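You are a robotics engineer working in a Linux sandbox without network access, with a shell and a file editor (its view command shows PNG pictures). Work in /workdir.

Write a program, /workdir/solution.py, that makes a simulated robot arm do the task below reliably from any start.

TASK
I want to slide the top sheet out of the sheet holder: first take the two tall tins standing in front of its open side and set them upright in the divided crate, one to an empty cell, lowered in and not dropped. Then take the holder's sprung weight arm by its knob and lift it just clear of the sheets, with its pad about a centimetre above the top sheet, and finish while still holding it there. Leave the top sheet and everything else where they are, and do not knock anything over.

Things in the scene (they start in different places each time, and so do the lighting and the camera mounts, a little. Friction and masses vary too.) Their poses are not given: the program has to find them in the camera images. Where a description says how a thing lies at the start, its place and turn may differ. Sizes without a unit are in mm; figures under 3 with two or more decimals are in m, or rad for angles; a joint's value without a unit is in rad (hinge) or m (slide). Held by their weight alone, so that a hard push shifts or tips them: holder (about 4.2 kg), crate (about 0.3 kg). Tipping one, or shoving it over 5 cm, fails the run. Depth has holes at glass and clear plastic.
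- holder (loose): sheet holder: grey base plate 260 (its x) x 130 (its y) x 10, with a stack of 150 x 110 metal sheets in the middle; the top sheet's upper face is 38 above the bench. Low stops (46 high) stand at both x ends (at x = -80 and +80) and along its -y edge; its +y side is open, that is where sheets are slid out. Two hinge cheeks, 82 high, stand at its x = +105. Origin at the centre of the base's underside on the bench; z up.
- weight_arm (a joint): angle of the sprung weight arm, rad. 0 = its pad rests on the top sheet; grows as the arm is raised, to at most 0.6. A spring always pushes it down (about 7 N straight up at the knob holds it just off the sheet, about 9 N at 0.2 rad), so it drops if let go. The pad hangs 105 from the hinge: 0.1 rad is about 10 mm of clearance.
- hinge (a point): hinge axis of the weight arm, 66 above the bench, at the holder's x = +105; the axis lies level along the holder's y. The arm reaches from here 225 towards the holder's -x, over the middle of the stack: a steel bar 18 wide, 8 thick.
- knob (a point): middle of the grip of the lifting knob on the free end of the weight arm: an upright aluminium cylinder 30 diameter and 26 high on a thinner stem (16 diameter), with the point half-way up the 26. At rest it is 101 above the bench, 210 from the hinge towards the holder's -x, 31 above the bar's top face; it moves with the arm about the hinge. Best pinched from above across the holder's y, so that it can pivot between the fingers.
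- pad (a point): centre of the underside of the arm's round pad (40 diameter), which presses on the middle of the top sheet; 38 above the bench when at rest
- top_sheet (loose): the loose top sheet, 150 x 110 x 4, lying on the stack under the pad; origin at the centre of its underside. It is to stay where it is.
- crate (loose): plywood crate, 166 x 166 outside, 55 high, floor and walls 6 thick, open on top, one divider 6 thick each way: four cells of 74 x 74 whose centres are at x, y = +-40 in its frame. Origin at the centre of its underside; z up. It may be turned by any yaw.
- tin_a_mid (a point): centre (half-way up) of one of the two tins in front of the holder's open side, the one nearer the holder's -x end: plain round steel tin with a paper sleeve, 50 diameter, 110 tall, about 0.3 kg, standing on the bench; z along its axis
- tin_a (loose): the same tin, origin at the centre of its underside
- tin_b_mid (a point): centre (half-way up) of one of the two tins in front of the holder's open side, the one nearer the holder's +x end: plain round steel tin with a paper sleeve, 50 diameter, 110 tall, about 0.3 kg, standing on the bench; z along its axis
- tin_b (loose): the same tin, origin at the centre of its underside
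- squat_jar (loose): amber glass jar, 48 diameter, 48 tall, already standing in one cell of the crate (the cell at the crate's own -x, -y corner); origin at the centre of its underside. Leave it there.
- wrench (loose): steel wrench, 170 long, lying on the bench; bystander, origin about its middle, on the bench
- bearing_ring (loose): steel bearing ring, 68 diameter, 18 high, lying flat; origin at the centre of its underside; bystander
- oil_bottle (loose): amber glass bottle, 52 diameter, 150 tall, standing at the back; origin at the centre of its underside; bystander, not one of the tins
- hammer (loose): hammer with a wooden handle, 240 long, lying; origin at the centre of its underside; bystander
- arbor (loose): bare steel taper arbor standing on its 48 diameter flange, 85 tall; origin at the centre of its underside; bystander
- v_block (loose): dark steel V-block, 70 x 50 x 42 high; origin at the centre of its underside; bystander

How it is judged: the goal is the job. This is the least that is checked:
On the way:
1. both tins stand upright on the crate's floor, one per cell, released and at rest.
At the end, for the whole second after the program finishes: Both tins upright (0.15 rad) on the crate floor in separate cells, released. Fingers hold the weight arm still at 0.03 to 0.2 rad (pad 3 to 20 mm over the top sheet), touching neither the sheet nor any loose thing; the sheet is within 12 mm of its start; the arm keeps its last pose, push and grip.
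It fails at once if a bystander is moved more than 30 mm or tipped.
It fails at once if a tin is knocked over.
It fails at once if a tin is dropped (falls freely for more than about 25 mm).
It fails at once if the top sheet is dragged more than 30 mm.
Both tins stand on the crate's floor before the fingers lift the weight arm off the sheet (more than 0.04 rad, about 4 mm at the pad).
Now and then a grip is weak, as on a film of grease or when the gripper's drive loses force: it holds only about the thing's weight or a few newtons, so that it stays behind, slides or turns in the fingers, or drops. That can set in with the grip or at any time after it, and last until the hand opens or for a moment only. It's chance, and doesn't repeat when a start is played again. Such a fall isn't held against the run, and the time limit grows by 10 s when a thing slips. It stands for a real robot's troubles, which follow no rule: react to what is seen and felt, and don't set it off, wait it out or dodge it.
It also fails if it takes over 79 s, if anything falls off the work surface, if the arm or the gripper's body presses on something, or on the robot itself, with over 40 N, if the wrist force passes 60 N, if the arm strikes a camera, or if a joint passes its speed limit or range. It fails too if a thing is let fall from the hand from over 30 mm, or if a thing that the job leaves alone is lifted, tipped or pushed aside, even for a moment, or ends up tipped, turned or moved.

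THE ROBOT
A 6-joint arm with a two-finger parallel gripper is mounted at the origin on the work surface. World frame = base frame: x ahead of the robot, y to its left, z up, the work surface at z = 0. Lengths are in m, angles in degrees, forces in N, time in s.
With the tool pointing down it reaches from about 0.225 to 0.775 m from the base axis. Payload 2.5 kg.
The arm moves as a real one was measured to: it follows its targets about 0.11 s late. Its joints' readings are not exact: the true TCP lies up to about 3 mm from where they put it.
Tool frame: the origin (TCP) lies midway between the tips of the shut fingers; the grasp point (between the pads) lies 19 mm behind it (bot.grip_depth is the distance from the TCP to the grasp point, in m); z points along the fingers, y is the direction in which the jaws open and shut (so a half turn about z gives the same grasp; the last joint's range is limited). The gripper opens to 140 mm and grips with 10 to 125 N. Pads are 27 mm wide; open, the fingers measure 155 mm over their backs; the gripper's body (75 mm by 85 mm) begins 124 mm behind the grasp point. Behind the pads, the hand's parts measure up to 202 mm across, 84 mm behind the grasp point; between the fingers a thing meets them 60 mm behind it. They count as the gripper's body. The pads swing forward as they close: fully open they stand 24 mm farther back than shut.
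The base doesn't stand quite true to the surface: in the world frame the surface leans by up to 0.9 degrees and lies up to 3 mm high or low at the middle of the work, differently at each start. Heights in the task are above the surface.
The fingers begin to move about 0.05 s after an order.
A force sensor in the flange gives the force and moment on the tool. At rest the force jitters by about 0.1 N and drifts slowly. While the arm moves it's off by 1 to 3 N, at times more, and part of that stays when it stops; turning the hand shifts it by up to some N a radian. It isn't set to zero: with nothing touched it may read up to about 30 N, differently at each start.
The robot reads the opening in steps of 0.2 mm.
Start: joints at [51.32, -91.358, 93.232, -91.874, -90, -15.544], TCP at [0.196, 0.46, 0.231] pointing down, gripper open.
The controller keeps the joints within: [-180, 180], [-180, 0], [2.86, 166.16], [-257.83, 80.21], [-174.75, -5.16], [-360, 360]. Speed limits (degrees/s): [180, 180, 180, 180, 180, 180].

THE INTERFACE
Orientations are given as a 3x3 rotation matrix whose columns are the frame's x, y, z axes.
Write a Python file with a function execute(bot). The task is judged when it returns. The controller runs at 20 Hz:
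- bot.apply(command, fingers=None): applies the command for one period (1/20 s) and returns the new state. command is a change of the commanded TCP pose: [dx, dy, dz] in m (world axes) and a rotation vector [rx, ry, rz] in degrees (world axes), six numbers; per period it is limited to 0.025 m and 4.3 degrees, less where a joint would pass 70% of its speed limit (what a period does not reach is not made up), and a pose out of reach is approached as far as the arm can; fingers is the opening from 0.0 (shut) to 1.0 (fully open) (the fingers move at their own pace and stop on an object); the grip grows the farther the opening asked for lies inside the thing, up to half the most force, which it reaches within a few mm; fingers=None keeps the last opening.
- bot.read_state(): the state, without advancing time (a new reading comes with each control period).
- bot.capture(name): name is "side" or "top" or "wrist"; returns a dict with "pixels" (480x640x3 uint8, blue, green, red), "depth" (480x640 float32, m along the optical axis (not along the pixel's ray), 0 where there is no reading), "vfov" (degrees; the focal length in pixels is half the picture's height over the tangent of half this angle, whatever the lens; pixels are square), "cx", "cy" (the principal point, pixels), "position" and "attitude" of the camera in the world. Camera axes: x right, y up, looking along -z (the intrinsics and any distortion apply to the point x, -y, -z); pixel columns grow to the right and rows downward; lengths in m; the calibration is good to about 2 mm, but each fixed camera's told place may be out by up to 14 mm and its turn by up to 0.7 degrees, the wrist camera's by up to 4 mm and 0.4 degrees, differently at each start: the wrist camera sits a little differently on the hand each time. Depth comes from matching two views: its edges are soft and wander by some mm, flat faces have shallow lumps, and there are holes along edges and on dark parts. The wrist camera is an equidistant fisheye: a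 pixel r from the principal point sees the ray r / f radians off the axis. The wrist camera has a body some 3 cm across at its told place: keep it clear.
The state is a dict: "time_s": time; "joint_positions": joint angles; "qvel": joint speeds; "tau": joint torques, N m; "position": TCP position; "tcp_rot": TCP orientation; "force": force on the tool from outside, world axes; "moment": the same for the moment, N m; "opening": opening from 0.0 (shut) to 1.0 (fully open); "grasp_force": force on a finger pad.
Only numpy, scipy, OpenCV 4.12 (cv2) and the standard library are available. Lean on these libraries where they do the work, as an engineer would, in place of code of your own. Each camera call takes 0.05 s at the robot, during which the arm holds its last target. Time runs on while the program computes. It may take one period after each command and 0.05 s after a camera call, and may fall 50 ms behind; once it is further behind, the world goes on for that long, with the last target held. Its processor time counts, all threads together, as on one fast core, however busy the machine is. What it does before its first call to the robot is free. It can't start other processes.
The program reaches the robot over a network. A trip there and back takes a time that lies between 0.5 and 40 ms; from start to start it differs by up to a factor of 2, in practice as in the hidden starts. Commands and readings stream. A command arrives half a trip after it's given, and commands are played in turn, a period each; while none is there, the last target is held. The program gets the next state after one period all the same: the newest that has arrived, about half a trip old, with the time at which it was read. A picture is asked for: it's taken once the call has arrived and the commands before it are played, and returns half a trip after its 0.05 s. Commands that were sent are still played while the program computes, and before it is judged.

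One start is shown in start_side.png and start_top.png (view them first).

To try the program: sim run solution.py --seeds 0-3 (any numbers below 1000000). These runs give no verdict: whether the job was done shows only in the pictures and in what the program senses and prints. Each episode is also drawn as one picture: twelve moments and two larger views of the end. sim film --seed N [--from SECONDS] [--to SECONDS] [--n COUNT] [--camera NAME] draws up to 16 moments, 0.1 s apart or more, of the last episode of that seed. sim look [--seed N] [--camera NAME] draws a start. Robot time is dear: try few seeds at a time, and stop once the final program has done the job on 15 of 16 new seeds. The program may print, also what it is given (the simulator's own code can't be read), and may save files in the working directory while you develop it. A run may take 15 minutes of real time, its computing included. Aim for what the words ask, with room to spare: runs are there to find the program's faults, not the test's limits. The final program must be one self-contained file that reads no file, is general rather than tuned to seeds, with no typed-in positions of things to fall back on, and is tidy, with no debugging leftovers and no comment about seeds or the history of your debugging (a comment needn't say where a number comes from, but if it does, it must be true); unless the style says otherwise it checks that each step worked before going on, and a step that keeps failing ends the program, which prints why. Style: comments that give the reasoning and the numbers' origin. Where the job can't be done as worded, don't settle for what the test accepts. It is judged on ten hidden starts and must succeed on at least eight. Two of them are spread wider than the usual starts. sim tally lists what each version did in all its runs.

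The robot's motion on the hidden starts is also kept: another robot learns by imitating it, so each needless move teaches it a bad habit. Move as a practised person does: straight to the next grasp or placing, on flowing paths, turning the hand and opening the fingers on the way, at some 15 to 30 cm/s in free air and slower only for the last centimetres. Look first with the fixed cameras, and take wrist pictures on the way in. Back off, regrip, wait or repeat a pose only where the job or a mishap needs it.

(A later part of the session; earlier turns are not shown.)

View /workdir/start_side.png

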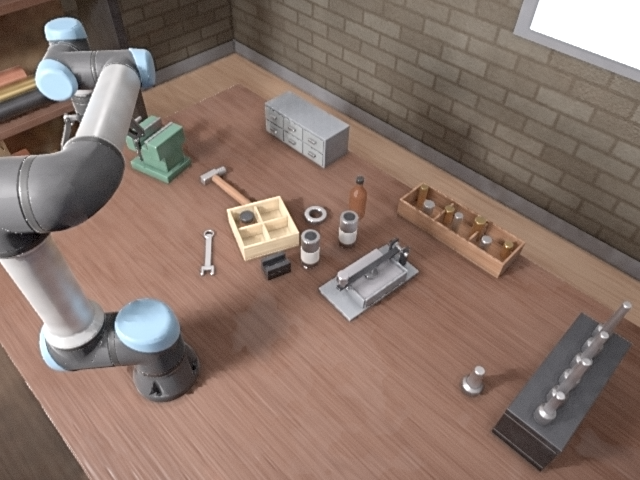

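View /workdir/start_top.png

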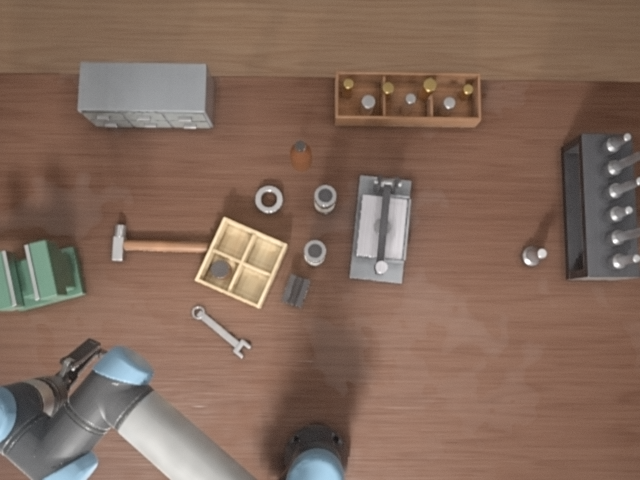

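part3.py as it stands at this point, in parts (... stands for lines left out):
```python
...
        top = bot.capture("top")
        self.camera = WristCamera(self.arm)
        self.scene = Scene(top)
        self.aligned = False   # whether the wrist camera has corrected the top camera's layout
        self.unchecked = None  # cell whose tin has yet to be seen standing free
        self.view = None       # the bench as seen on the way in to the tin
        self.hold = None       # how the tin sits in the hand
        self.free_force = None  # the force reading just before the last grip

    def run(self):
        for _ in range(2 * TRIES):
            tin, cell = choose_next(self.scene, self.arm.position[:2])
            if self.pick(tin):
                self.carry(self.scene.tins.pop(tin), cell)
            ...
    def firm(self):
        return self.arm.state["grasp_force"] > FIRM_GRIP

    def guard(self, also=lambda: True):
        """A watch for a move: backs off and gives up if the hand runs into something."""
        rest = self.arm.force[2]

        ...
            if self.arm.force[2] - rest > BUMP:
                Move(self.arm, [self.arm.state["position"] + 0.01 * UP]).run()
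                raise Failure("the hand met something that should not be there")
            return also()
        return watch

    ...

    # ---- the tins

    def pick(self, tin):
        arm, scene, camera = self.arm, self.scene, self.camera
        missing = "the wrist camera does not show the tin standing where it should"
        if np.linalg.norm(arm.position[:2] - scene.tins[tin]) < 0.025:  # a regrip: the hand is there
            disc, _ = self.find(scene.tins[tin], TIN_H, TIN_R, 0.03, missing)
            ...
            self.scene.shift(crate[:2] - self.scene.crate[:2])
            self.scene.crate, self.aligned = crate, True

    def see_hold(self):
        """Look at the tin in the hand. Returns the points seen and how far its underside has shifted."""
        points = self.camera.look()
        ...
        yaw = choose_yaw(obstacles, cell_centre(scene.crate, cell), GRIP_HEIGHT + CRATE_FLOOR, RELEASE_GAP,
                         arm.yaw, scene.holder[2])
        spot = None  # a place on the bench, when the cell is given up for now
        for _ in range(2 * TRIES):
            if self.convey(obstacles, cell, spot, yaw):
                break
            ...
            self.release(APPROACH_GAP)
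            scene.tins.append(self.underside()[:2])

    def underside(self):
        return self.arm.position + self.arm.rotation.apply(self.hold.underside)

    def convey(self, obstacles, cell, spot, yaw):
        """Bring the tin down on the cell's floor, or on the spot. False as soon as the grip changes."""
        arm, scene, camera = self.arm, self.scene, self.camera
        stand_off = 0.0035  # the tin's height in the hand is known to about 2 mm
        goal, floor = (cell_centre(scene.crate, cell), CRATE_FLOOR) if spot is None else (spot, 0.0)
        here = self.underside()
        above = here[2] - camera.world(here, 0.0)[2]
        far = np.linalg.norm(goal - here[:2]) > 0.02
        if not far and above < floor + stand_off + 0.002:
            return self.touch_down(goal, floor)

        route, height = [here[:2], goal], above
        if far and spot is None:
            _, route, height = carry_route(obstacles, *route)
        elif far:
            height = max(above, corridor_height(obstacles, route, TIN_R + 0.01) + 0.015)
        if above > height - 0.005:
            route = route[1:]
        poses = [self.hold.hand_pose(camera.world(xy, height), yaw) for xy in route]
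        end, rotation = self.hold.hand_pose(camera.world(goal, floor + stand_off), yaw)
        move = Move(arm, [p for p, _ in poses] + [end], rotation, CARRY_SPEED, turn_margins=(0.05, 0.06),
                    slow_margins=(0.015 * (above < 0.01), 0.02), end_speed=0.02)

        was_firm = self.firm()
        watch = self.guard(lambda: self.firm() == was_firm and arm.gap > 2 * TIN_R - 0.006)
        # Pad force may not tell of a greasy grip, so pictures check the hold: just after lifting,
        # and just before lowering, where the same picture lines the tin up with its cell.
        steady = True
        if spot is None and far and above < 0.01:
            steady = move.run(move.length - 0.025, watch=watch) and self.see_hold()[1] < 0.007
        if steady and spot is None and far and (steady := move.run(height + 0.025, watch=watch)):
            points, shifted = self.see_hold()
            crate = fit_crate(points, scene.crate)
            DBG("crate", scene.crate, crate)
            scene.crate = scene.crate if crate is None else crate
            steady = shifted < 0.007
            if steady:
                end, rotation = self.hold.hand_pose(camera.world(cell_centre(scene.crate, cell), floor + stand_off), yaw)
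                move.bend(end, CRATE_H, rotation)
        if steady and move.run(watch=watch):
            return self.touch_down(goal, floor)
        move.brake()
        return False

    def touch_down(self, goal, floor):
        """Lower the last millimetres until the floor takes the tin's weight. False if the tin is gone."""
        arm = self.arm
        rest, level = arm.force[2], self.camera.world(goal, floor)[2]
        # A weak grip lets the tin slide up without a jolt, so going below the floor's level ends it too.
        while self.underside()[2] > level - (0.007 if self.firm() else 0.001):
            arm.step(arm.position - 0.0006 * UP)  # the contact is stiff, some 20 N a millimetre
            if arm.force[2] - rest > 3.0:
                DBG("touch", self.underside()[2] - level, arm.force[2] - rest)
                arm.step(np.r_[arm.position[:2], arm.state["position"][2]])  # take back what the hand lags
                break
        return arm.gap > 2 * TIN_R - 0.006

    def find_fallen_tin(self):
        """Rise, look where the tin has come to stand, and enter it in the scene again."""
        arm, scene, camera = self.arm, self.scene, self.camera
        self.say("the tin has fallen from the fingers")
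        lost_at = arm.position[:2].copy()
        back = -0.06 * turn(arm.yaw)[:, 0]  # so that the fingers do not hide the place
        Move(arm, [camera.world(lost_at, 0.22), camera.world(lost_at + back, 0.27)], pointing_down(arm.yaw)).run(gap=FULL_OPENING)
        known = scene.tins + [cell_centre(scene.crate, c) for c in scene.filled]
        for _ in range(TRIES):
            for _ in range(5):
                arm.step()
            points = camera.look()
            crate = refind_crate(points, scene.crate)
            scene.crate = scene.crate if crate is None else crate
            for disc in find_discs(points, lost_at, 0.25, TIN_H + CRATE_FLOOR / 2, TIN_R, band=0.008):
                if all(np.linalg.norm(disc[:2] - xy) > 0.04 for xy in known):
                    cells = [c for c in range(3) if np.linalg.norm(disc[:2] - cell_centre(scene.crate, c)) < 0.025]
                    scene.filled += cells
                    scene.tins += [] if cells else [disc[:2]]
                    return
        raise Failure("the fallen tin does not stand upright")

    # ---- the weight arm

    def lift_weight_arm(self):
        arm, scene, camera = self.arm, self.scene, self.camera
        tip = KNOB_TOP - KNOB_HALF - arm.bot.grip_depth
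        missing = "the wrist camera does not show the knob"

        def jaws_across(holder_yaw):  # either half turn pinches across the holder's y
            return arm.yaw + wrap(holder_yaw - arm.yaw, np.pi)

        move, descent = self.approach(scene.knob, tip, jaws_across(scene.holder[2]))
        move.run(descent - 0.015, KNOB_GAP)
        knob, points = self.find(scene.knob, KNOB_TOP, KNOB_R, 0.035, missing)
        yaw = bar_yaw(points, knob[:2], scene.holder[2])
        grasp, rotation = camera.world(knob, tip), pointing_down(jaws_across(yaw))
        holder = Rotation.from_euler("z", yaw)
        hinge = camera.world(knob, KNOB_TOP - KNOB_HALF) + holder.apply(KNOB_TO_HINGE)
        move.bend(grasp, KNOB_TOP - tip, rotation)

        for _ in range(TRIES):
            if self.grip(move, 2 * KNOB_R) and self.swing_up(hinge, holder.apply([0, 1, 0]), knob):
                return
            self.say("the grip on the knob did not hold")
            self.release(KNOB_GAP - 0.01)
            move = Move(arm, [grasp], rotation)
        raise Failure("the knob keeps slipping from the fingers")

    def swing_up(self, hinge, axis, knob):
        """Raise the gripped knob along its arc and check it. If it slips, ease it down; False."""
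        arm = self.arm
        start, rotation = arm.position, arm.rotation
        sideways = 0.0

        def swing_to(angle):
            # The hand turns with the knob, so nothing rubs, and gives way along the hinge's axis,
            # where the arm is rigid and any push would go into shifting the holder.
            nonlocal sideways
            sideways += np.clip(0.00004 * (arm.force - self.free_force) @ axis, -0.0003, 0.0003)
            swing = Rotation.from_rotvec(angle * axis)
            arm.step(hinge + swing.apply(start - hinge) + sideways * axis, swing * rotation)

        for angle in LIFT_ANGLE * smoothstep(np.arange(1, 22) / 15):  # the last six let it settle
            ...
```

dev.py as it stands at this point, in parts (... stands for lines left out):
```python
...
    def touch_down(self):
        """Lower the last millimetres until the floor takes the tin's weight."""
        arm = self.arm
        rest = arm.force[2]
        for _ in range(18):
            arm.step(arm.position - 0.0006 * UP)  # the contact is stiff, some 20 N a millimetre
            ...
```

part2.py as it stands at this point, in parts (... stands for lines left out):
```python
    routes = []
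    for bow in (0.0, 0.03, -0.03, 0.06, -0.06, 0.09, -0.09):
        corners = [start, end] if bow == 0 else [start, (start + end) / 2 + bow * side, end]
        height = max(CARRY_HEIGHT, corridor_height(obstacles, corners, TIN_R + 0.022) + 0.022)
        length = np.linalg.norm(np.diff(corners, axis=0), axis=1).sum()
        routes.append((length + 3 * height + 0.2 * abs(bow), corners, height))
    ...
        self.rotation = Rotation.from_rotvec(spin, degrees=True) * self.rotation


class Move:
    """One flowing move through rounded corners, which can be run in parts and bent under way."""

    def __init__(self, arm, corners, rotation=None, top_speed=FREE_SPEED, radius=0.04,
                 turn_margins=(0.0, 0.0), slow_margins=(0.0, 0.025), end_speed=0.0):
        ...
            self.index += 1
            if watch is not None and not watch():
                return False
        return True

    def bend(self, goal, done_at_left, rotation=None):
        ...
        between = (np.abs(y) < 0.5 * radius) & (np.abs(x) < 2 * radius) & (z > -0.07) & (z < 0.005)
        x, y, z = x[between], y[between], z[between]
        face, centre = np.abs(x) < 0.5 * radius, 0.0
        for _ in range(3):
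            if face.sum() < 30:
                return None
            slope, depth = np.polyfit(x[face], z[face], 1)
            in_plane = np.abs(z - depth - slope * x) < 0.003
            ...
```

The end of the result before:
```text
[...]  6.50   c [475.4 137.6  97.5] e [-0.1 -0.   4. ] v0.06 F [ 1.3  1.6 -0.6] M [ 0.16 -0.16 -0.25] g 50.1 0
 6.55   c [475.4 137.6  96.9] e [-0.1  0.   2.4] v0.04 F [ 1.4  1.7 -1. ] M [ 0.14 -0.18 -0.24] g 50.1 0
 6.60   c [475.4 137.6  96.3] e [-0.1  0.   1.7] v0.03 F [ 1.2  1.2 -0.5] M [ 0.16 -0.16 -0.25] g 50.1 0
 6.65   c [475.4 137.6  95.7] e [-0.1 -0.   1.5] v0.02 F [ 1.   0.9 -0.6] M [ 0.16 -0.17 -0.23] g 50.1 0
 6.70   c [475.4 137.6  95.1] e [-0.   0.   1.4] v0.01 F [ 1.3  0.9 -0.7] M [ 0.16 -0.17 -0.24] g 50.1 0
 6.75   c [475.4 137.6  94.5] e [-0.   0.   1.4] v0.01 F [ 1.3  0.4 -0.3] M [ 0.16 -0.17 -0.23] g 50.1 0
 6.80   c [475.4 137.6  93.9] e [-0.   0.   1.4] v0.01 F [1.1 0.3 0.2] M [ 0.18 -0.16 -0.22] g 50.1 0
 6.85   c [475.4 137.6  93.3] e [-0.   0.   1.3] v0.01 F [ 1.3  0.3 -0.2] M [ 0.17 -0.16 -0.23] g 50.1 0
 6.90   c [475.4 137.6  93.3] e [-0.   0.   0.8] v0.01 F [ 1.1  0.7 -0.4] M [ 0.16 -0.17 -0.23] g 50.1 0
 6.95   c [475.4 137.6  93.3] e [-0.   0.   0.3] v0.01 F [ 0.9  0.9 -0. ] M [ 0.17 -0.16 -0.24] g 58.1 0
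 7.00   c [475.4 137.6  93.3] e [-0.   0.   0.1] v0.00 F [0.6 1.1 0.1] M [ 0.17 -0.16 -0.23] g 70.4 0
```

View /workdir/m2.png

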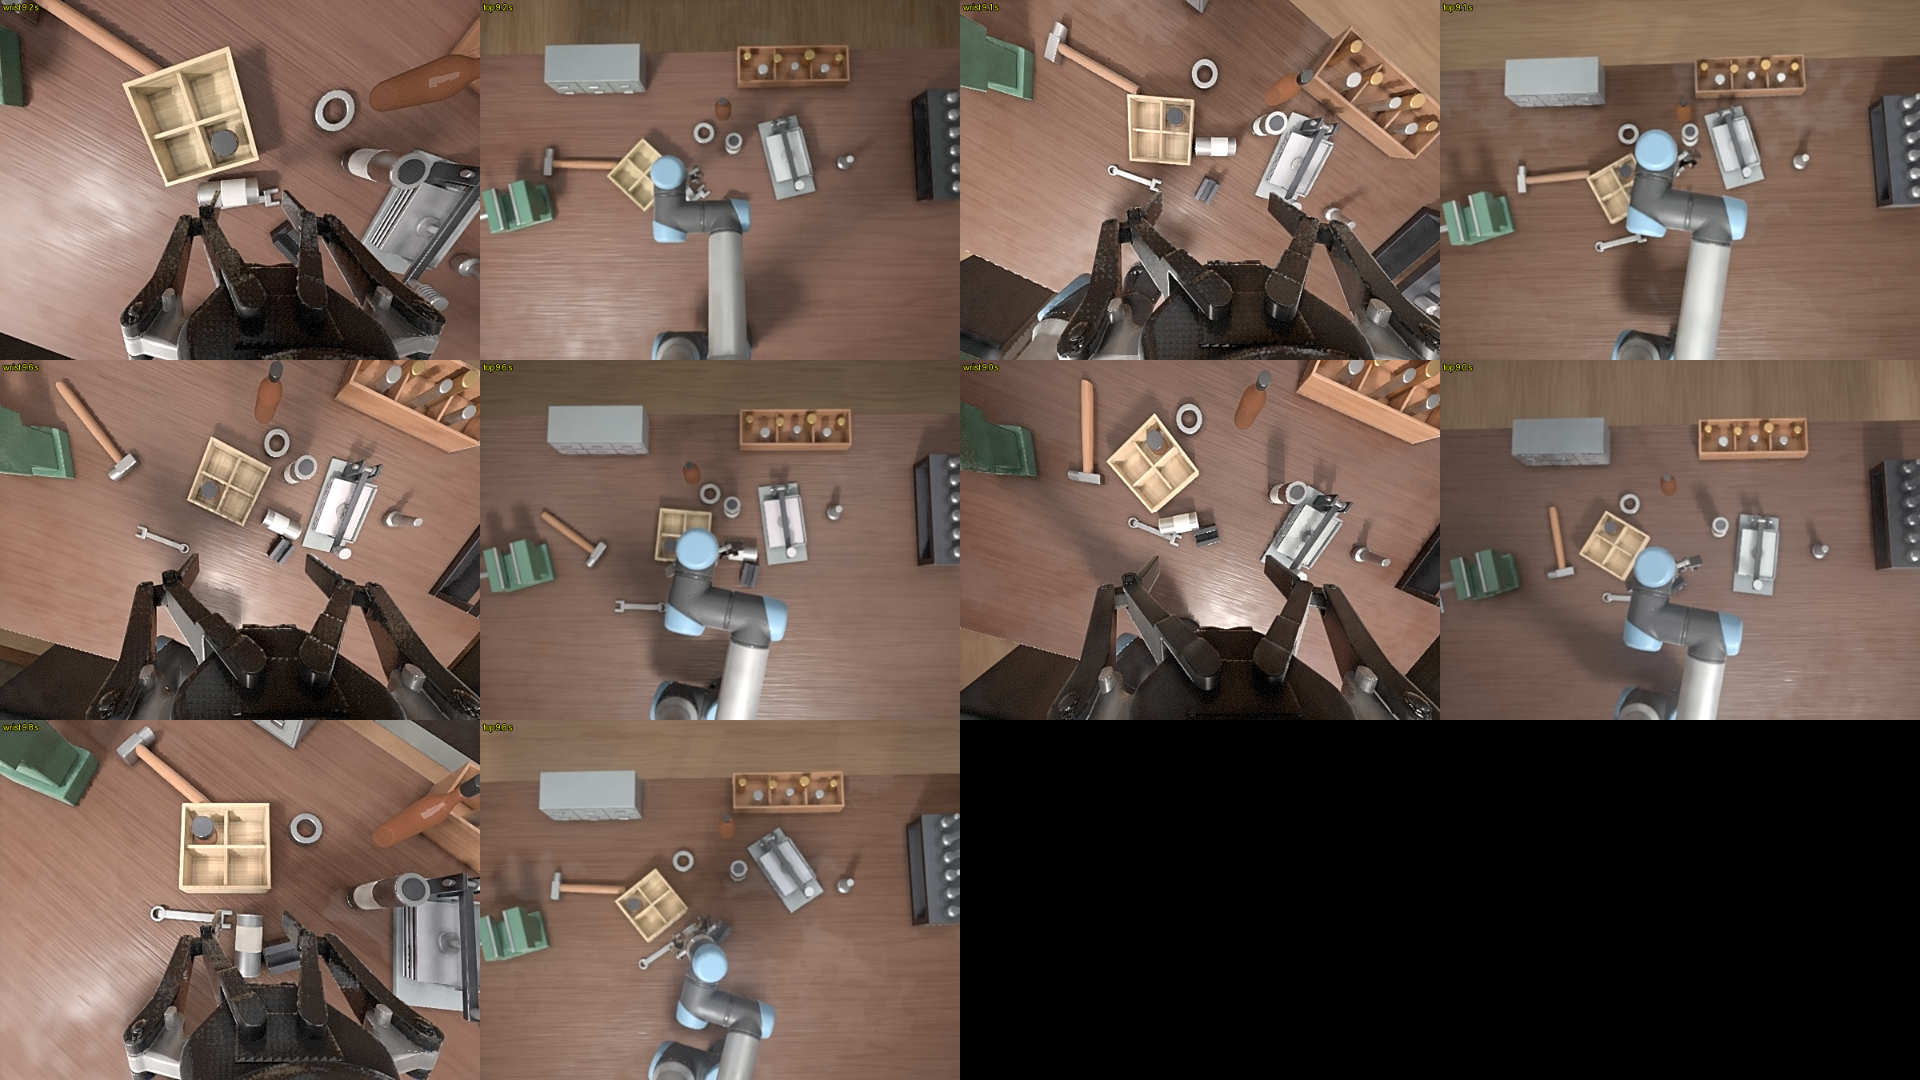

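```bash
cd /workdir; python3 - <<'E'
s=open('part3.py').read()
a=s.index("    def see_hold"); b=s.index("    def touch_down")
s=s[:a]+'''    def underside(self):
        """Where the held tin's underside is: (x, y) and its height above the bench."""
        point = self.arm.position + self.arm.rotation.apply(self.hold.underside)
        return point[:2], point[2] - self.camera.world(point, 0.0)[2]

    def has_tin(self):
        return self.arm.gap > 2 * TIN_R - 0.006  # without it the fingers close further

    def see_hold(self):
        """Look at the tin in the hand. Returns the points seen, and whether it sits as before."""
        points = self.camera.look()
        before, seen = self.hold, self.camera.held_top(TIN_R)
        self.hold = Hold(*seen) if seen is not None and self.has_tin() else None
        return points, bool(before and self.hold) and np.linalg.norm(self.hold.underside - before.underside) < 0.007

    def carry(self, origin, cell):
        """Take the gripped tin to the cell. If the grip stays weak, stand it on the nearest safe place."""
        arm, scene = self.arm, self.scene
        self.hold = Hold(np.array([0.0, 0.0, GRIP_HEIGHT - TIN_H]), 0.0)
        obstacles = scene.obstacles(scene.tins, scene.filled)
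        sound, in_cell = True, True
        for _ in range(2 * TRIES):
            if sound:
                arrived = self.convey(obstacles, cell)
            else:
                arrived, in_cell = self.set_down(obstacles, origin, cell)
            if arrived:
                break
            self.see_hold()
            if self.hold is None:
                return self.find_fallen_tin()
            slid = self.hold.underside[2] - GRIP_HEIGHT
            self.say(f"the grip faltered: {arm.state['grasp_force']:.0f} N now, the tin has slid {1000 * slid:.0f} mm")
            sound = sound and self.firm() and slid < 0.012  # a passing lapse that left 30 mm between the pads
        else:
            raise Failure("the tin cannot be brought down")

        if in_cell:
            self.release(RELEASE_GAP)
            scene.filled.append(cell)
            self.unchecked = cell
        else:
            self.release(APPROACH_GAP)
            scene.tins.append(self.underside()[0])

    def tin_move(self, route, height, floor, yaw):
        """The move that takes the tin along the route at this height, and down to just above the floor."""
        world, above = self.camera.world, self.underside()[1]
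        if above > height - 0.003:
            route = route[1:]
        corners = [self.hold.hand_pose(world(xy, height), yaw)[0] for xy in route]
        end, rotation = self.hold.hand_pose(world(route[-1], floor + STAND_OFF), yaw)
        return Move(self.arm, corners + [end], rotation, CARRY_SPEED, turn_margins=(0.05, 0.06),
                    slow_margins=(0.015 if above < 0.01 else 0.0, 0.02), end_speed=0.02)

    def grip_watch(self):
        """A watch for a move with the tin: stops it when the grip changes or the tin meets something."""
        arm, was_firm, rest = self.arm, self.firm(), self.arm.force[2]

        def watch():
            if arm.force[2] - rest > BUMP:
                arm.step(arm.state["position"] + 0.003 * UP)
                return False
            return self.firm() == was_firm and self.has_tin()
        return watch

    def convey(self, obstacles, cell):
        """Bring the tin to the cell's floor. False, at a halt, if the grip falters on the way."""
        arm, scene = self.arm, self.scene
        here, above = self.underside()
        goal = cell_centre(scene.crate, cell)
        if np.linalg.norm(goal - here) < 0.02:  # going on after a halt above the cell
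            return self.lower(goal, CRATE_FLOOR, above)
        yaw = choose_yaw(obstacles, goal, GRIP_HEIGHT + CRATE_FLOOR, RELEASE_GAP, arm.yaw, scene.holder[2])
        _, route, height = carry_route(obstacles, here, goal)
        move, watch = self.tin_move(route, height, CRATE_FLOOR, yaw), self.grip_watch()

        # Pad force may not tell of a greasy grip, so pictures check the hold too: just after
        # lifting, and just before lowering, where the picture also lines the tin up with its cell.
        steady = above > 0.01 or (move.run(move.length - 0.025, watch=watch) and self.see_hold()[1])
        steady = steady and move.run(height + 0.025, watch=watch)
        if steady:
            points, steady = self.see_hold()
        if steady:
            crate = fit_crate(points, scene.crate)
            if crate is not None:
                scene.crate = crate
            goal = cell_centre(scene.crate, cell)
            end, rotation = self.hold.hand_pose(self.camera.world(goal, CRATE_FLOOR + STAND_OFF), yaw)
            move.bend(end, CRATE_H, rotation)
            if move.run(watch=watch):
                return self.touch_down(goal, CRATE_FLOOR)
        move.brake()
        return False

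    def set_down(self, obstacles, origin, cell):
        """Stand a slipping tin wherever is quickest. Returns whether it stands, and whether in the cell."""
        here, above = self.underside()
        places = [(cell_centre(self.scene.crate, cell), CRATE_FLOOR), (origin, 0.0),
                  (clear_spot(self.view, obstacles, here, self.arm.yaw), 0.0)]
        options = []
        for goal, floor in places:
            if goal is not None:
                distance, height = np.linalg.norm(goal - here), above
                if distance > 0.02:
                    height = max(above, corridor_height(obstacles, [here, goal], TIN_R + 0.005) + 0.01)
                # Rising pulls a loose tin further out of the fingers; the cell saves a regrip.
                options.append((distance + 8 * (height - above) - 0.03 * (floor > 0), goal, floor, height))
        _, goal, floor, height = min(options, key=lambda option: option[0])
        return self.lower(goal, floor, height), floor > 0

    def lower(self, goal, floor, height):
        """Take the tin straight to goal at this height and down on the floor there."""
        here, above = self.underside()
        if above > floor + STAND_OFF + 0.002 or np.linalg.norm(goal - here) > 0.02:
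            move = self.tin_move([here, goal], height, floor, self.arm.yaw)
            if not move.run(watch=self.grip_watch()):
                move.brake()
                return False
        return self.touch_down(goal, floor)

'''+s[b:]
s=s.replace("self.underside()[2] > level - (0.007 if self.firm() else 0.001)","self.underside()[1] > floor - (0.007 if self.firm() else 0.001)")
s=s.replace("rest, level = arm.force[2], self.camera.world(goal, floor)[2]","rest = arm.force[2]")
s=s.replace("touch_down(goal, ","touch_down(").replace("touch_down(self, goal, floor)","touch_down(self, floor)")
s=s.replace("        return arm.gap > 2 * TIN_R - 0.006\n","        return self.has_tin()\n")
s=s.replace("TRIES = 4","STAND_OFF = 0.0035  # where feeling for the floor begins: the tin's height is known to about 2 mm\nTRIES = 4")
s=s.replace('''    def guard(self, also=lambda: True):
        """A watch for a move: backs off and gives up if the hand runs into something."""''','''    def guard(self):
        """A watch for a move of the empty hand: backs off and gives up if it runs into something."""''').replace("return also()","return True")
s=s.replace('''        Move(arm, [camera.world(lost_at, 0.22), camera.world(lost_at + back, 0.27)], pointing_down(arm.yaw)).run(gap=FULL_OPENING)
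''','''        corners = [camera.world(lost_at, 0.22), camera.world(lost_at + back, 0.27)]
        Move(arm, corners, pointing_down(arm.yaw)).run(gap=APPROACH_GAP)
''')
s=s.replace('''            for _ in range(5):
                arm.step()
            points = camera.look()
            crate = refind_crate(points, scene.crate)
            scene.crate = scene.crate if crate is None else crate
''','''            arm.wait(0.25)  # it may still be rocking
            points = camera.look()
            crate = refind_crate(points, scene.crate)
            if crate is not None:
                scene.crate = crate
''')
s=s.replace('''            for _ in range(3):
                self.arm.step()
''','''            self.arm.wait(0.15)
''')
s=s.replace('''                    scene.filled += cells
                    scene.tins += [] if cells else [disc[:2]]
                    return
''','''                    if cells:
                        scene.filled.append(cells[0])
                    else:
                        scene.tins.append(disc[:2])
                    return
''')
s=s.replace('"the fallen tin does not stand upright"','"the fallen tin does not stand upright, and I cannot right it"')
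s=s.replace('''        knob, points = self.find(scene.knob, KNOB_TOP, KNOB_R, 0.035, missing)
        yaw = bar_yaw(points, knob[:2], scene.holder[2])
        grasp, rotation = camera.world(knob, tip), pointing_down(jaws_across(yaw))
        holder = Rotation.from_euler("z", yaw)
        hinge = camera.world(knob, KNOB_TOP - KNOB_HALF) + holder.apply(KNOB_TO_HINGE)
        move.bend(grasp, KNOB_TOP - tip, rotation)

        for _ in range(TRIES):
''','''        for attempt in range(TRIES):
            knob, points = self.find(scene.knob, KNOB_TOP, KNOB_R, 0.035, "the wrist camera does not show the knob")
            yaw = bar_yaw(points, knob[:2], scene.holder[2])
            grasp, rotation = camera.world(knob, tip), pointing_down(jaws_across(yaw))
            if attempt == 0:
                move.bend(grasp, KNOB_TOP - tip, rotation)
            else:
                move = Move(arm, [grasp], rotation)
            holder = Rotation.from_euler("z", yaw)
            hinge = camera.world(knob, KNOB_TOP - KNOB_HALF) + holder.apply(KNOB_TO_HINGE)
''').replace('''        missing = "the wrist camera does not show the knob"
''','').replace('''            self.release(KNOB_GAP - 0.01)
            move = Move(arm, [grasp], rotation)
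''','''            self.release(KNOB_GAP)
''')
s=s.replace('''        self.aligned = False   #''','''        self.aligned = False    #''').replace("self.unchecked = None  #","self.unchecked = None   #").replace("self.view = None       #","self.view = None        #").replace("self.hold = None       #","self.hold = None        #")
s=s.replace('''    def pick(self, tin):
''','''    def pick(self, tin):
        """Go to the tin and grip it; whether that worked."""
''')
s=s.replace("for _ in range(2 * TRIES):\n            tin, cell","for _ in range(3 * TRIES):\n            tin, cell")
s=''.join(l for l in s.splitlines(True) if 'DBG(' not in l)
open('part3.py','w').write(s)
s=open('part2.py').read()
s=s.replace('''

class Move:''','''
    def wait(self, seconds):
        for _ in range(round(seconds / PERIOD)):
            self.step()


class Move:''')
s=s.replace("TIN_R + 0.022) + 0.022","TIN_R + 0.025) + 0.022")
open('part2.py','w').write(s)
E
cat part1.py part2.py part3.py > solution.py; sed -n '/^# -* planning/,$p' solution.py
```

```text
# ------------------------------------------------------------------ planning

GRIP_HEIGHT = 0.068     # fingertips this far up a tin: 19 mm over the crate's rim once it stands inside
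APPROACH_GAP = 0.088    # jaw opening on the way down: 19 mm to spare on each side of a tin
RELEASE_GAP = 0.072
KNOB_GAP = 0.066
CARRY_HEIGHT = CRATE_H + 0.028  # of a carried tin's underside


def hand_clearance(obstacles, xy, tip_height, yaw, gap):
    """Least level distance between obstacles and a hand that points down and comes from above."""
    points = obstacles[obstacles[:, 2] > tip_height - 0.008]
    points = points[near(points, xy, 0.16)]
    if not len(points):
        return 0.1
    local = np.abs((points[:, :2] - xy) @ turn(yaw))
    # A finger is 8 mm thick at the tip and 32 mm at the knuckle, 70 mm up, where it is also wider.
    rise = points[:, 2] - tip_height
    half_x = np.interp(rise, [0.0, 0.07], [PAD_HALF_WIDTH, 0.02])
    half_y = gap / 2 + np.interp(rise, [0.0, 0.04, 0.07], [0.008, 0.016, 0.034])
    return np.hypot(np.maximum(local[:, 0] - half_x, 0), np.maximum(local[:, 1] - half_y, 0)).min()


def choose_yaw(obstacles, xy, tip_height, gap, before, after):
    """The hand's yaw at xy that leaves room for the fingers and turns least from before to after."""
    def cost(yaw):
        squeeze = max(0.0, 0.025 - hand_clearance(obstacles, xy, tip_height, yaw, gap))
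        return (yaw - before) ** 2 + wrap(after - yaw, np.pi) ** 2 + 250 * squeeze

    return min(before + np.radians(np.arange(-100, 101, 10)), key=cost)


def corridor_height(obstacles, corners, half_width):
    """Height of the tallest obstacle within half_width of the level path through these corners."""
    tallest = 0.0
    for a, b in zip(corners, corners[1:]):
        along = ((obstacles[:, :2] - a) @ (b - a) / max((b - a) @ (b - a), 1e-9)).clip(0, 1)
        close = np.linalg.norm(obstacles[:, :2] - a - along[:, None] * (b - a), axis=1) < half_width
        tallest = max(tallest, obstacles[close, 2].max(initial=0.0))
    return tallest


def carry_route(obstacles, start, end):
    """(cost, corners, height) for a tin: low and straight, else round or over what is in the way."""
    side = turn(np.pi / 2) @ (end - start) / max(np.linalg.norm(end - start), 1e-9)
    obstacles = obstacles[(obstacles[:, 2] > CARRY_HEIGHT - 0.02) & near(obstacles, (start + end) / 2, 0.4)]
    routes = []
    for bow in (0.0, 0.03, -0.03, 0.06, -0.06, 0.09, -0.09):
        corners = [start, end] if bow == 0 else [start, (start + end) / 2 + bow * side, end]
        height = max(CARRY_HEIGHT, corridor_height(obstacles, corners, TIN_R + 0.025) + 0.022)
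        length = np.linalg.norm(np.diff(corners, axis=0), axis=1).sum()
        routes.append((length + 3 * height + 0.2 * abs(bow), corners, height))
    return min(routes, key=lambda route: route[0])


def choose_next(scene, hand_xy):
    """The next (tin, cell), from the cheapest way to do all that is left."""
    def cost(plan):
        total, at = 0.0, hand_xy
        for k, (tin, cell) in enumerate(plan):
            cells = scene.filled + [c for _, c in plan[:k]]
            obstacles = scene.obstacles([scene.tins[t] for t, _ in plan[k + 1:]], cells)
            goal = cell_centre(scene.crate, cell)
            total += np.linalg.norm(scene.tins[tin] - at) + carry_route(obstacles, scene.tins[tin], goal)[0]
            # Diagonal cells leave 63 mm between the tins for the fingers, neighbouring ones only 30.
            total += 0.15 * any(CELLS[cell] @ CELLS[c] > -1e-6 for c in cells)
            at = goal
        return total + np.linalg.norm(scene.knob - at)

    count = len(scene.tins)
    free = [cell for cell in range(3) if cell not in scene.filled]
    return min((list(zip(tins, cells)) for tins in itertools.permutations(range(count))
                for cells in itertools.permutations(free, count)), key=cost)[0]


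def clear_spot(view, obstacles, xy, yaw):
    """The nearest place within 8 cm where the view shows bare bench and the fingers have room."""
    cell, half = 0.004, 0.12
    corner, size = xy - half, int(2 * half / cell)
    view = view[near(view, xy, half - cell)]
    index = ((view[:, :2] - corner) / cell).astype(int)
    bare = np.zeros((size, size), np.uint8)
    bare[tuple(index[np.abs(view[:, 2]) < 0.003].T)] = 1
    bare = cv2.morphologyEx(bare, cv2.MORPH_CLOSE, np.ones((3, 3), np.uint8))
    bare[tuple(index[view[:, 2] > 0.004].T)] = 0
    room = cv2.distanceTransform(bare, cv2.DIST_L2, 3) * cell
    spots = corner + (np.argwhere(room > TIN_R + 0.01) + 0.5) * cell
    for spot in spots[np.argsort(np.linalg.norm(spots - xy, axis=1))][:60]:
        if hand_clearance(obstacles, spot, GRIP_HEIGHT, yaw, APPROACH_GAP) > 0.008:
            return spot
    return None


# ------------------------------------------------------------------ moving

FREE_SPEED, CARRY_SPEED, SLOW_SPEED = 0.27, 0.21, 0.08
ACCELERATION = 0.7
TURN_RATE = 1.1  # 3/4 of the controller's limit


def pointing_down(yaw):
    return Rotation.from_euler("z", yaw) * Rotation.from_euler("x", np.pi)


def smoothstep(t):
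    t = np.clip(t, 0.0, 1.0)
    return t * t * (3 - 2 * t)


class Arm:
    """The robot, with the pose last commanded."""

    def __init__(self, bot):
        self.bot = bot
        self.state = bot.read_state()
        self.position = np.array(self.state["position"])
        self.rotation = Rotation.from_matrix(self.state["tcp_rot"])

    @property
    def yaw(self):
        x_axis = self.rotation.apply([1, 0, 0])
        return np.arctan2(x_axis[1], x_axis[0])

    @property
    def gap(self):
        return self.state["opening"] * FULL_OPENING

    @property
    def force(self):
        return np.array(self.state["force"])

    def step(self, position=None, rotation=None, gap=None):
        """One period towards this pose, within the controller's limits so that nothing is lost."""
        move = np.zeros(3) if position is None else position - self.position
        spin = np.zeros(3) if rotation is None else (rotation * self.rotation.inv()).as_rotvec(degrees=True)
        move *= min(1.0, 0.024 / (np.linalg.norm(move) + 1e-12))
        spin *= min(1.0, 4.2 / (np.linalg.norm(spin) + 1e-12))
        self.state = self.bot.apply(np.r_[move, spin], None if gap is None else gap / FULL_OPENING)
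        self.position = self.position + move
        self.rotation = Rotation.from_rotvec(spin, degrees=True) * self.rotation

    def wait(self, seconds):
        for _ in range(round(seconds / PERIOD)):
            self.step()


class Move:
    """One flowing move through rounded corners, which can be run in parts and bent under way."""

    def __init__(self, arm, corners, rotation=None, top_speed=FREE_SPEED, radius=0.04,
                 turn_margins=(0.0, 0.0), slow_margins=(0.0, 0.025), end_speed=0.0):
        """The margins are lengths at the start and the end in which the hand does not turn, or goes slowly."""
        self.arm, self.index = arm, 0
        line = self._rounded([arm.position, *map(np.asarray, corners)], radius)
        along = np.r_[0, np.cumsum(np.linalg.norm(np.diff(line, axis=0), axis=1))]
        length = along[-1]
        s = np.linspace(0, length, max(5, int(length / 0.001)))
        line = np.c_[tuple(np.interp(s, along, axis) for axis in line.T)]

        spin = np.zeros(3) if rotation is None else (rotation * arm.rotation.inv()).as_rotvec()
        first, last = np.minimum(turn_margins, 0.35 * length)
        turned = smoothstep((s - first) / (length - first - last + 1e-9))

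        ds = max(s[1], 1e-9)
        bend = np.linalg.norm(np.gradient(np.gradient(line, ds, axis=0), ds, axis=0), axis=1)
        speed = np.minimum(top_speed, np.sqrt(1.2 * ACCELERATION / (bend + 1e-6)))
        speed = np.minimum(speed, TURN_RATE / (np.linalg.norm(spin) * np.gradient(turned, ds) + 1e-6))
        slow = (s < slow_margins[0]) | (s > length - slow_margins[1])
        speed[slow] = np.minimum(speed[slow], SLOW_SPEED)
        speed[0], speed[-1] = 0.0, end_speed
        # No point may be faster than what is reached by accelerating from any other.
        ramp = 2 * ACCELERATION * s
        speed = np.sqrt(np.minimum(np.minimum.accumulate(speed ** 2 - ramp) + ramp,
                                   np.minimum.accumulate((speed ** 2 + ramp)[::-1])[::-1] - ramp).clip(0))
        times = np.r_[0, np.cumsum(2 * ds / (speed[1:] + speed[:-1] + 1e-6))]
        ticks = np.linspace(0, times[-1], int(times[-1] / PERIOD) + 2)[1:]
        self.positions = np.c_[tuple(np.interp(ticks, times, axis) for axis in line.T)]
        self.rotations = Rotation.from_rotvec(np.outer(np.interp(ticks, times, turned), spin)) * arm.rotation
        self.left = length - np.interp(ticks, times, s)
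        self.length = length

    @staticmethod
    def _rounded(corners, radius):
        """The polyline with each inner corner replaced by a parabola."""
        t = np.linspace(0, 1, 60)[:, None]
        line = [corners[:1]]
        for k in range(1, len(corners) - 1):
            ends = []
            for other in (k - 1, k + 1):
                leg = corners[other] - corners[k]
                share = 0.9 if other in (0, len(corners) - 1) else 0.5  # inner legs serve two corners
                ends.append(corners[k] + leg * min(share, radius / (np.linalg.norm(leg) + 1e-9)))
            line.append((1 - t) ** 2 * ends[0] + 2 * t * (1 - t) * corners[k] + t ** 2 * ends[1])
        return np.vstack(line + [corners[-1:]])

    def run(self, until_left=-1.0, gap=None, watch=None):
        """Go on until only so much of the way is left. Stops early, with False, if watch() says so."""
        while self.index < len(self.left) and (self.index == 0 or self.left[self.index - 1] > until_left):
            self.arm.step(self.positions[self.index], self.rotations[self.index], gap)
            self.index += 1
            if watch is not None and not watch():
                return False
        return True

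    def bend(self, goal, done_at_left, rotation=None):
        """Blend in a new end pose, wholly by the time that done_at_left of the way is left."""
        now = self.left[max(self.index - 1, 0)]
        share = smoothstep((now - self.left[self.index:]) / max(now - done_at_left, 0.5 * now, 1e-6))
        self.positions[self.index:] += np.outer(share, goal - self.positions[-1])
        if rotation is not None:
            spin = (rotation * self.rotations[-1].inv()).as_rotvec()
            self.rotations = Rotation.from_rotvec(np.outer(np.r_[np.zeros(self.index), share], spin)) * self.rotations

    def brake(self):
        """Stop within two periods; a dead stop would swing a loosely held tin."""
        if 0 < self.index < len(self.left):
            stride = self.positions[self.index] - self.arm.position
            for share in (0.6, 0.3):
                self.arm.step(self.arm.position + share * stride * [1, 1, 0])


# ------------------------------------------------------------------ the wrist camera

class WristCamera:
    """Wrist pictures as points, corrected for how the camera really sits on the hand."""

    def __init__(self, arm):
        self.arm = arm
        picture = arm.bot.capture("wrist")
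        self.rays = pixel_rays(picture, fisheye=True)
        # The arm is at rest, so its state and the picture belong together.
        tool = np.array(arm.state["tcp_rot"])
        self.mount_rotation = tool.T @ picture["attitude"]
        self.mount_position = tool.T @ (picture["position"] - arm.state["position"])
        points = world_points(picture, self.rays)
        self.bench = fit_bench(points[near(points, picture["position"], 0.3)])

        # The open pads stand symmetrically about the tool's axis; any offset seen is the camera's.
        x, y, z = ((points - arm.state["position"]) @ tool).T
        pads = [(np.abs(side * y - arm.gap / 2) < 0.015) & (np.abs(x) < 0.025) & (z > -0.07) & (z < -0.032)
                for side in (-1, 1)]
        self.error = np.zeros(3)
        if min(pad.sum() for pad in pads) > 200:
            self.error[0] = np.mean([np.percentile(x[pad], 90) for pad in pads]) - (PAD_HALF_WIDTH - 0.001)
            self.error[1] = np.mean([np.median(y[pad & (np.abs(x) < 0.007)]) for pad in pads])

    def look(self):
        """Take a picture; returns its points with heights above the bench."""
        picture = self.arm.bot.capture("wrist")
        # The hand may be moving: its pose at the picture's instant follows from the camera's.
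        self.tool = picture["attitude"] @ self.mount_rotation.T
        self.tcp = picture["position"] - self.tool @ self.mount_position
        picture = dict(picture, position=picture["position"] - self.tool @ self.error)
        points = world_points(picture, self.rays)
        self.points = points = points[near(points, self.tcp, 0.33)]
        self.bench = fit_bench(points)
        return levelled(points, self.bench)

    def world(self, xy, height):
        """The point at this height above the bench."""
        return np.r_[xy[:2], self.bench @ [xy[0], xy[1], 1.0] + height]

    def held_top(self, radius):
        """The round top between the fingers in the last picture: its centre in the tool's frame,
        and the angle by which it has turned about the jaws' axis. None if nothing is there."""
        x, y, z = ((self.points[near(self.points, self.tcp, 0.07)] - self.tcp) @ self.tool).T
        between = (np.abs(y) < 0.5 * radius) & (np.abs(x) < 2 * radius) & (z > -0.07) & (z < 0.005)
        x, y, z = x[between], y[between], z[between]
        face, centre = np.abs(x) < 0.5 * radius, 0.0
        for _ in range(3):
            if face.sum() < 30:
                return None
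            slope, depth = np.polyfit(x[face], z[face], 1)
            in_plane = np.abs(z - depth - slope * x) < 0.003
            strip = x[in_plane & (np.abs(y) < 0.25 * radius)]
            if len(strip) < 20:
                return None
            centre = np.mean(np.percentile(strip, [2, 98]))
            face = in_plane & (np.abs(x - centre) < 0.7 * radius)
        return np.array([centre, 0.0, depth + slope * centre]), -np.arctan(slope)


def nearest_disc(points, xy, height, radius, within):
    discs = find_discs(points, np.asarray(xy), within + radius + 0.01, height, radius)
    discs = [d for d in discs if np.linalg.norm(d[:2] - xy) < within]
    return min(discs, key=lambda d: np.linalg.norm(d[:2] - xy), default=None)


def bar_yaw(points, knob, yaw):
    """The holder's yaw from the line of the weight arm's bar."""
    points = points[np.abs(points[:, 2] - 0.070) < 0.005]
    local = (points[:, :2] - knob) @ turn(yaw)
    local = local[(local[:, 0] > 0.03) & (local[:, 0] < 0.18) & (np.abs(local[:, 1]) < 0.025)]
    if len(local) < 200 or np.ptp(local[:, 0]) < 0.08:
        return yaw
    return yaw + np.arctan(np.polyfit(local[:, 0], local[:, 1], 1)[0])


# ------------------------------------------------------------------ the job

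FIRM_GRIP = 55.0    # a full grip reads 60 to 64 N on a pad; under this it has weakened
< truncated lines 302-379 >
...radius, within, complaint):
        """The round top expected near xy, and the points seen. A miss halts the arm for another look."""
        for _ in range(TRIES):
            points = self.camera.look()
            disc = nearest_disc(points, xy, height, radius, within)
            if disc is not None:
                return disc, points
            self.arm.wait(0.15)
        raise Failure(complaint)

    def grip(self, move, width):
        """Finish the move and close on a thing this wide; whether it is between the fingers."""
        arm, watch = self.arm, self.guard()
        move.run(0.006, watch=watch)
        move.run(gap=width + 0.014, watch=watch)
        arm.step(gap=width + 0.005)  # the lagging hand comes to rest before the pads touch
        self.free_force = arm.force
        for _ in range(10):
            before = arm.gap
            arm.step(gap=width - 0.010)  # far enough inside for the full grip
            if arm.gap < width + 0.002 and abs(arm.gap - before) < 0.0005:
                break
        return abs(arm.gap - width) < 0.006 and arm.state["grasp_force"] > 1.0

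    def release(self, gap):
        for _ in range(12):
            self.arm.step(gap=gap)
            if self.arm.gap > gap - 0.012:
                return
        raise Failure("the fingers do not open")

    # ---- the tins

    def pick(self, tin):
        """Go to the tin and grip it; whether that worked."""
        arm, scene, camera = self.arm, self.scene, self.camera
        missing = "the wrist camera does not show the tin standing where it should"
        if np.linalg.norm(arm.position[:2] - scene.tins[tin]) < 0.025:  # a regrip: the hand is there
            disc, _ = self.find(scene.tins[tin], TIN_H, TIN_R, 0.03, missing)
            move = Move(arm, [np.r_[disc[:2], arm.position[2]], camera.world(disc, GRIP_HEIGHT)],
                        pointing_down(arm.yaw), radius=0.01)
            move.run(0.006, APPROACH_GAP)
        else:
            obstacles = scene.obstacles(scene.tins[:tin] + scene.tins[tin + 1:], scene.filled)
            yaw = choose_yaw(obstacles, scene.tins[tin], GRIP_HEIGHT, APPROACH_GAP, arm.yaw, scene.holder[2])
            move, descent = self.approach(scene.tins[tin], GRIP_HEIGHT, yaw)
            if not self.aligned:
                self.align(move, descent)
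                move.bend(camera.world(scene.tins[tin], GRIP_HEIGHT), descent)
            move.run(descent - 0.012, APPROACH_GAP)
            disc, self.view = self.find(scene.tins[tin], TIN_H, TIN_R, 0.045, missing)
            if not self.aligned:
                scene.shift(disc[:2] - scene.tins[tin])
                self.aligned = True
            move.bend(camera.world(disc, GRIP_HEIGHT), TIN_H - GRIP_HEIGHT)
        scene.tins[tin] = disc[:2]
        if self.grip(move, 2 * TIN_R):
            return True
        self.say("the fingers missed the tin")
        self.release(APPROACH_GAP)
        return False

    def align(self, move, descent):
        """Correct the layout from a picture of the crate, taken where the move has it best in view."""
        sight = move.positions + 0.1 * move.rotations.apply([1, 0, 0])  # the camera sits on the tool's +x
        best = np.linalg.norm(sight[:, :2] - self.scene.crate[:2], axis=1).argmin()
        move.run(max(move.left[best], descent + 0.12), APPROACH_GAP)
        crate = refind_crate(self.camera.look(), self.scene.crate)
        if crate is not None:
            self.scene.shift(crate[:2] - self.scene.crate[:2])
            self.scene.crate, self.aligned = crate, True

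    def underside(self):
        """Where the held tin's underside is: (x, y) and its height above the bench."""
        point = self.arm.position + self.arm.rotation.apply(self.hold.underside)
        return point[:2], point[2] - self.camera.world(point, 0.0)[2]

    def has_tin(self):
        return self.arm.gap > 2 * TIN_R - 0.006  # without it the fingers close further

    def see_hold(self):
        """Look at the tin in the hand. Returns the points seen, and whether it sits as before."""
        points = self.camera.look()
        before, seen = self.hold, self.camera.held_top(TIN_R)
        self.hold = Hold(*seen) if seen is not None and self.has_tin() else None
        return points, bool(before and self.hold) and np.linalg.norm(self.hold.underside - before.underside) < 0.007

    def carry(self, origin, cell):
        """Take the gripped tin to the cell. If the grip stays weak, stand it on the nearest safe place."""
        arm, scene = self.arm, self.scene
        self.hold = Hold(np.array([0.0, 0.0, GRIP_HEIGHT - TIN_H]), 0.0)
        obstacles = scene.obstacles(scene.tins, scene.filled)
        sound, in_cell = True, True
        for _ in range(2 * TRIES):
            if sound:
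                arrived = self.convey(obstacles, cell)
            else:
                arrived, in_cell = self.set_down(obstacles, origin, cell)
            if arrived:
                break
            self.see_hold()
            if self.hold is None:
                return self.find_fallen_tin()
            slid = self.hold.underside[2] - GRIP_HEIGHT
            self.say(f"the grip faltered: {arm.state['grasp_force']:.0f} N now, the tin has slid {1000 * slid:.0f} mm")
            sound = sound and self.firm() and slid < 0.012  # a passing lapse that left 30 mm between the pads
        else:
            raise Failure("the tin cannot be brought down")

        if in_cell:
            self.release(RELEASE_GAP)
            scene.filled.append(cell)
            self.unchecked = cell
        else:
            self.release(APPROACH_GAP)
            scene.tins.append(self.underside()[0])

    def tin_move(self, route, height, floor, yaw):
        """The move that takes the tin along the route at this height, and down to just above the floor."""
        world, above = self.camera.world, self.underside()[1]
        if above > height - 0.003:
            route = route[1:]
        corners = [self.hold.hand_pose(world(xy, height), yaw)[0] for xy in route]
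        end, rotation = self.hold.hand_pose(world(route[-1], floor + STAND_OFF), yaw)
        return Move(self.arm, corners + [end], rotation, CARRY_SPEED, turn_margins=(0.05, 0.06),
                    slow_margins=(0.015 if above < 0.01 else 0.0, 0.02), end_speed=0.02)

    def grip_watch(self):
        """A watch for a move with the tin: stops it when the grip changes or the tin meets something."""
        arm, was_firm, rest = self.arm, self.firm(), self.arm.force[2]

        def watch():
            if arm.force[2] - rest > BUMP:
                arm.step(arm.state["position"] + 0.003 * UP)
                return False
            return self.firm() == was_firm and self.has_tin()
        return watch

    def convey(self, obstacles, cell):
        """Bring the tin to the cell's floor. False, at a halt, if the grip falters on the way."""
        arm, scene = self.arm, self.scene
        here, above = self.underside()
        goal = cell_centre(scene.crate, cell)
        if np.linalg.norm(goal - here) < 0.02:  # going on after a halt above the cell
            return self.lower(goal, CRATE_FLOOR, above)
        yaw = choose_yaw(obstacles, goal, GRIP_HEIGHT + CRATE_FLOOR, RELEASE_GAP, arm.yaw, scene.holder[2])
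        _, route, height = carry_route(obstacles, here, goal)
        move, watch = self.tin_move(route, height, CRATE_FLOOR, yaw), self.grip_watch()

        # Pad force may not tell of a greasy grip, so pictures check the hold too: just after
        # lifting, and just before lowering, where the picture also lines the tin up with its cell.
        steady = above > 0.01 or (move.run(move.length - 0.025, watch=watch) and self.see_hold()[1])
        steady = steady and move.run(height + 0.025, watch=watch)
        if steady:
            points, steady = self.see_hold()
        if steady:
            crate = fit_crate(points, scene.crate)
            if crate is not None:
                scene.crate = crate
            goal = cell_centre(scene.crate, cell)
            end, rotation = self.hold.hand_pose(self.camera.world(goal, CRATE_FLOOR + STAND_OFF), yaw)
            move.bend(end, CRATE_H, rotation)
            if move.run(watch=watch):
                return self.touch_down(CRATE_FLOOR)
        move.brake()
        return False

    def set_down(self, obstacles, origin, cell):
        """Stand a slipping tin wherever is quickest. Returns whether it stands, and whether in the cell."""
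        here, above = self.underside()
        places = [(cell_centre(self.scene.crate, cell), CRATE_FLOOR), (origin, 0.0),
                  (clear_spot(self.view, obstacles, here, self.arm.yaw), 0.0)]
        options = []
        for goal, floor in places:
            if goal is not None:
                distance, height = np.linalg.norm(goal - here), above
                if distance > 0.02:
                    height = max(above, corridor_height(obstacles, [here, goal], TIN_R + 0.005) + 0.01)
                # Rising pulls a loose tin further out of the fingers; the cell saves a regrip.
                options.append((distance + 8 * (height - above) - 0.03 * (floor > 0), goal, floor, height))
        _, goal, floor, height = min(options, key=lambda option: option[0])
        return self.lower(goal, floor, height), floor > 0

    def lower(self, goal, floor, height):
        """Take the tin straight to goal at this height and down on the floor there."""
        here, above = self.underside()
        if above > floor + STAND_OFF + 0.002 or np.linalg.norm(goal - here) > 0.02:
            move = self.tin_move([here, goal], height, floor, self.arm.yaw)
            if not move.run(watch=self.grip_watch()):
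                move.brake()
                return False
        return self.touch_down(floor)

    def touch_down(self, floor):
        """Lower the last millimetres until the floor takes the tin's weight. False if the tin is gone."""
        arm = self.arm
        rest = arm.force[2]
        # A weak grip lets the tin slide up without a jolt, so going below the floor's level ends it too.
        while self.underside()[1] > floor - (0.007 if self.firm() else 0.001):
            arm.step(arm.position - 0.0006 * UP)  # the contact is stiff, some 20 N a millimetre
            if arm.force[2] - rest > 3.0:
                arm.step(np.r_[arm.position[:2], arm.state["position"][2]])  # take back what the hand lags
                break
        return self.has_tin()

    def find_fallen_tin(self):
        """Rise, look where the tin has come to stand, and enter it in the scene again."""
        arm, scene, camera = self.arm, self.scene, self.camera
        self.say("the tin has fallen from the fingers")
        lost_at = arm.position[:2].copy()
        back = -0.06 * turn(arm.yaw)[:, 0]  # so that the fingers do not hide the place
        corners = [camera.world(lost_at, 0.22), camera.world(lost_at + back, 0.27)]
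        Move(arm, corners, pointing_down(arm.yaw)).run(gap=APPROACH_GAP)
        known = scene.tins + [cell_centre(scene.crate, c) for c in scene.filled]
        for _ in range(TRIES):
            arm.wait(0.25)  # it may still be rocking
            points = camera.look()
            crate = refind_crate(points, scene.crate)
            if crate is not None:
                scene.crate = crate
            for disc in find_discs(points, lost_at, 0.25, TIN_H + CRATE_FLOOR / 2, TIN_R, band=0.008):
                if all(np.linalg.norm(disc[:2] - xy) > 0.04 for xy in known):
                    cells = [c for c in range(3) if np.linalg.norm(disc[:2] - cell_centre(scene.crate, c)) < 0.025]
                    if cells:
                        scene.filled.append(cells[0])
                    else:
                        scene.tins.append(disc[:2])
                    return
        raise Failure("the fallen tin does not stand upright, and I cannot right it")

    # ---- the weight arm

    def lift_weight_arm(self):
        arm, scene, camera = self.arm, self.scene, self.camera
        tip = KNOB_TOP - KNOB_HALF - arm.bot.grip_depth

        def jaws_across(holder_yaw):  # either half turn pinches across the holder's y
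            return arm.yaw + wrap(holder_yaw - arm.yaw, np.pi)

        move, descent = self.approach(scene.knob, tip, jaws_across(scene.holder[2]))
        move.run(descent - 0.015, KNOB_GAP)
        for attempt in range(TRIES):
            knob, points = self.find(scene.knob, KNOB_TOP, KNOB_R, 0.035, "the wrist camera does not show the knob")
            yaw = bar_yaw(points, knob[:2], scene.holder[2])
            grasp, rotation = camera.world(knob, tip), pointing_down(jaws_across(yaw))
            if attempt == 0:
                move.bend(grasp, KNOB_TOP - tip, rotation)
            else:
                move = Move(arm, [grasp], rotation)
            holder = Rotation.from_euler("z", yaw)
            hinge = camera.world(knob, KNOB_TOP - KNOB_HALF) + holder.apply(KNOB_TO_HINGE)
            if self.grip(move, 2 * KNOB_R) and self.swing_up(hinge, holder.apply([0, 1, 0]), knob):
                return
            self.say("the grip on the knob did not hold")
            self.release(KNOB_GAP)
        raise Failure("the knob keeps slipping from the fingers")

    def swing_up(self, hinge, axis, knob):
        """Raise the gripped knob along its arc and check it. If it slips, ease it down; False."""
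        arm = self.arm
        start, rotation = arm.position, arm.rotation
        sideways = 0.0

        def swing_to(angle):
            # The hand turns with the knob, so nothing rubs, and gives way along the hinge's axis,
            # where the arm is rigid and any push would go into shifting the holder.
            nonlocal sideways
            sideways += np.clip(0.00004 * (arm.force - self.free_force) @ axis, -0.0003, 0.0003)
            swing = Rotation.from_rotvec(angle * axis)
            arm.step(hinge + swing.apply(start - hinge) + sideways * axis, swing * rotation)

        for angle in LIFT_ANGLE * smoothstep(np.arange(1, 22) / 15):  # the last six let it settle
            swing_to(angle)
            if not self.firm():
                break
        else:
            self.camera.look()
            seen = self.camera.held_top(KNOB_R)
            swing_to(angle)
            if seen is not None and self.firm():
                top = self.camera.tcp + self.camera.tool @ seen[0]
                clearance = (top[2] - self.camera.world(knob, knob[2])[2]) / 2  # the pad is half as far out
                if 0.007 < clearance < 0.014:
                    self.say(f"holding the weight arm, its pad {1000 * clearance:.0f} mm above the sheet")
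                    return True
        while angle > 0 and arm.force[2] - self.free_force[2] < -4.5:  # the spring still pulls
            angle -= 0.004
            swing_to(angle)
        return False


def execute(bot):
    try:
        Job(bot).run()
    except Failure as why:
        print(f"Stopped: {why}.")
```

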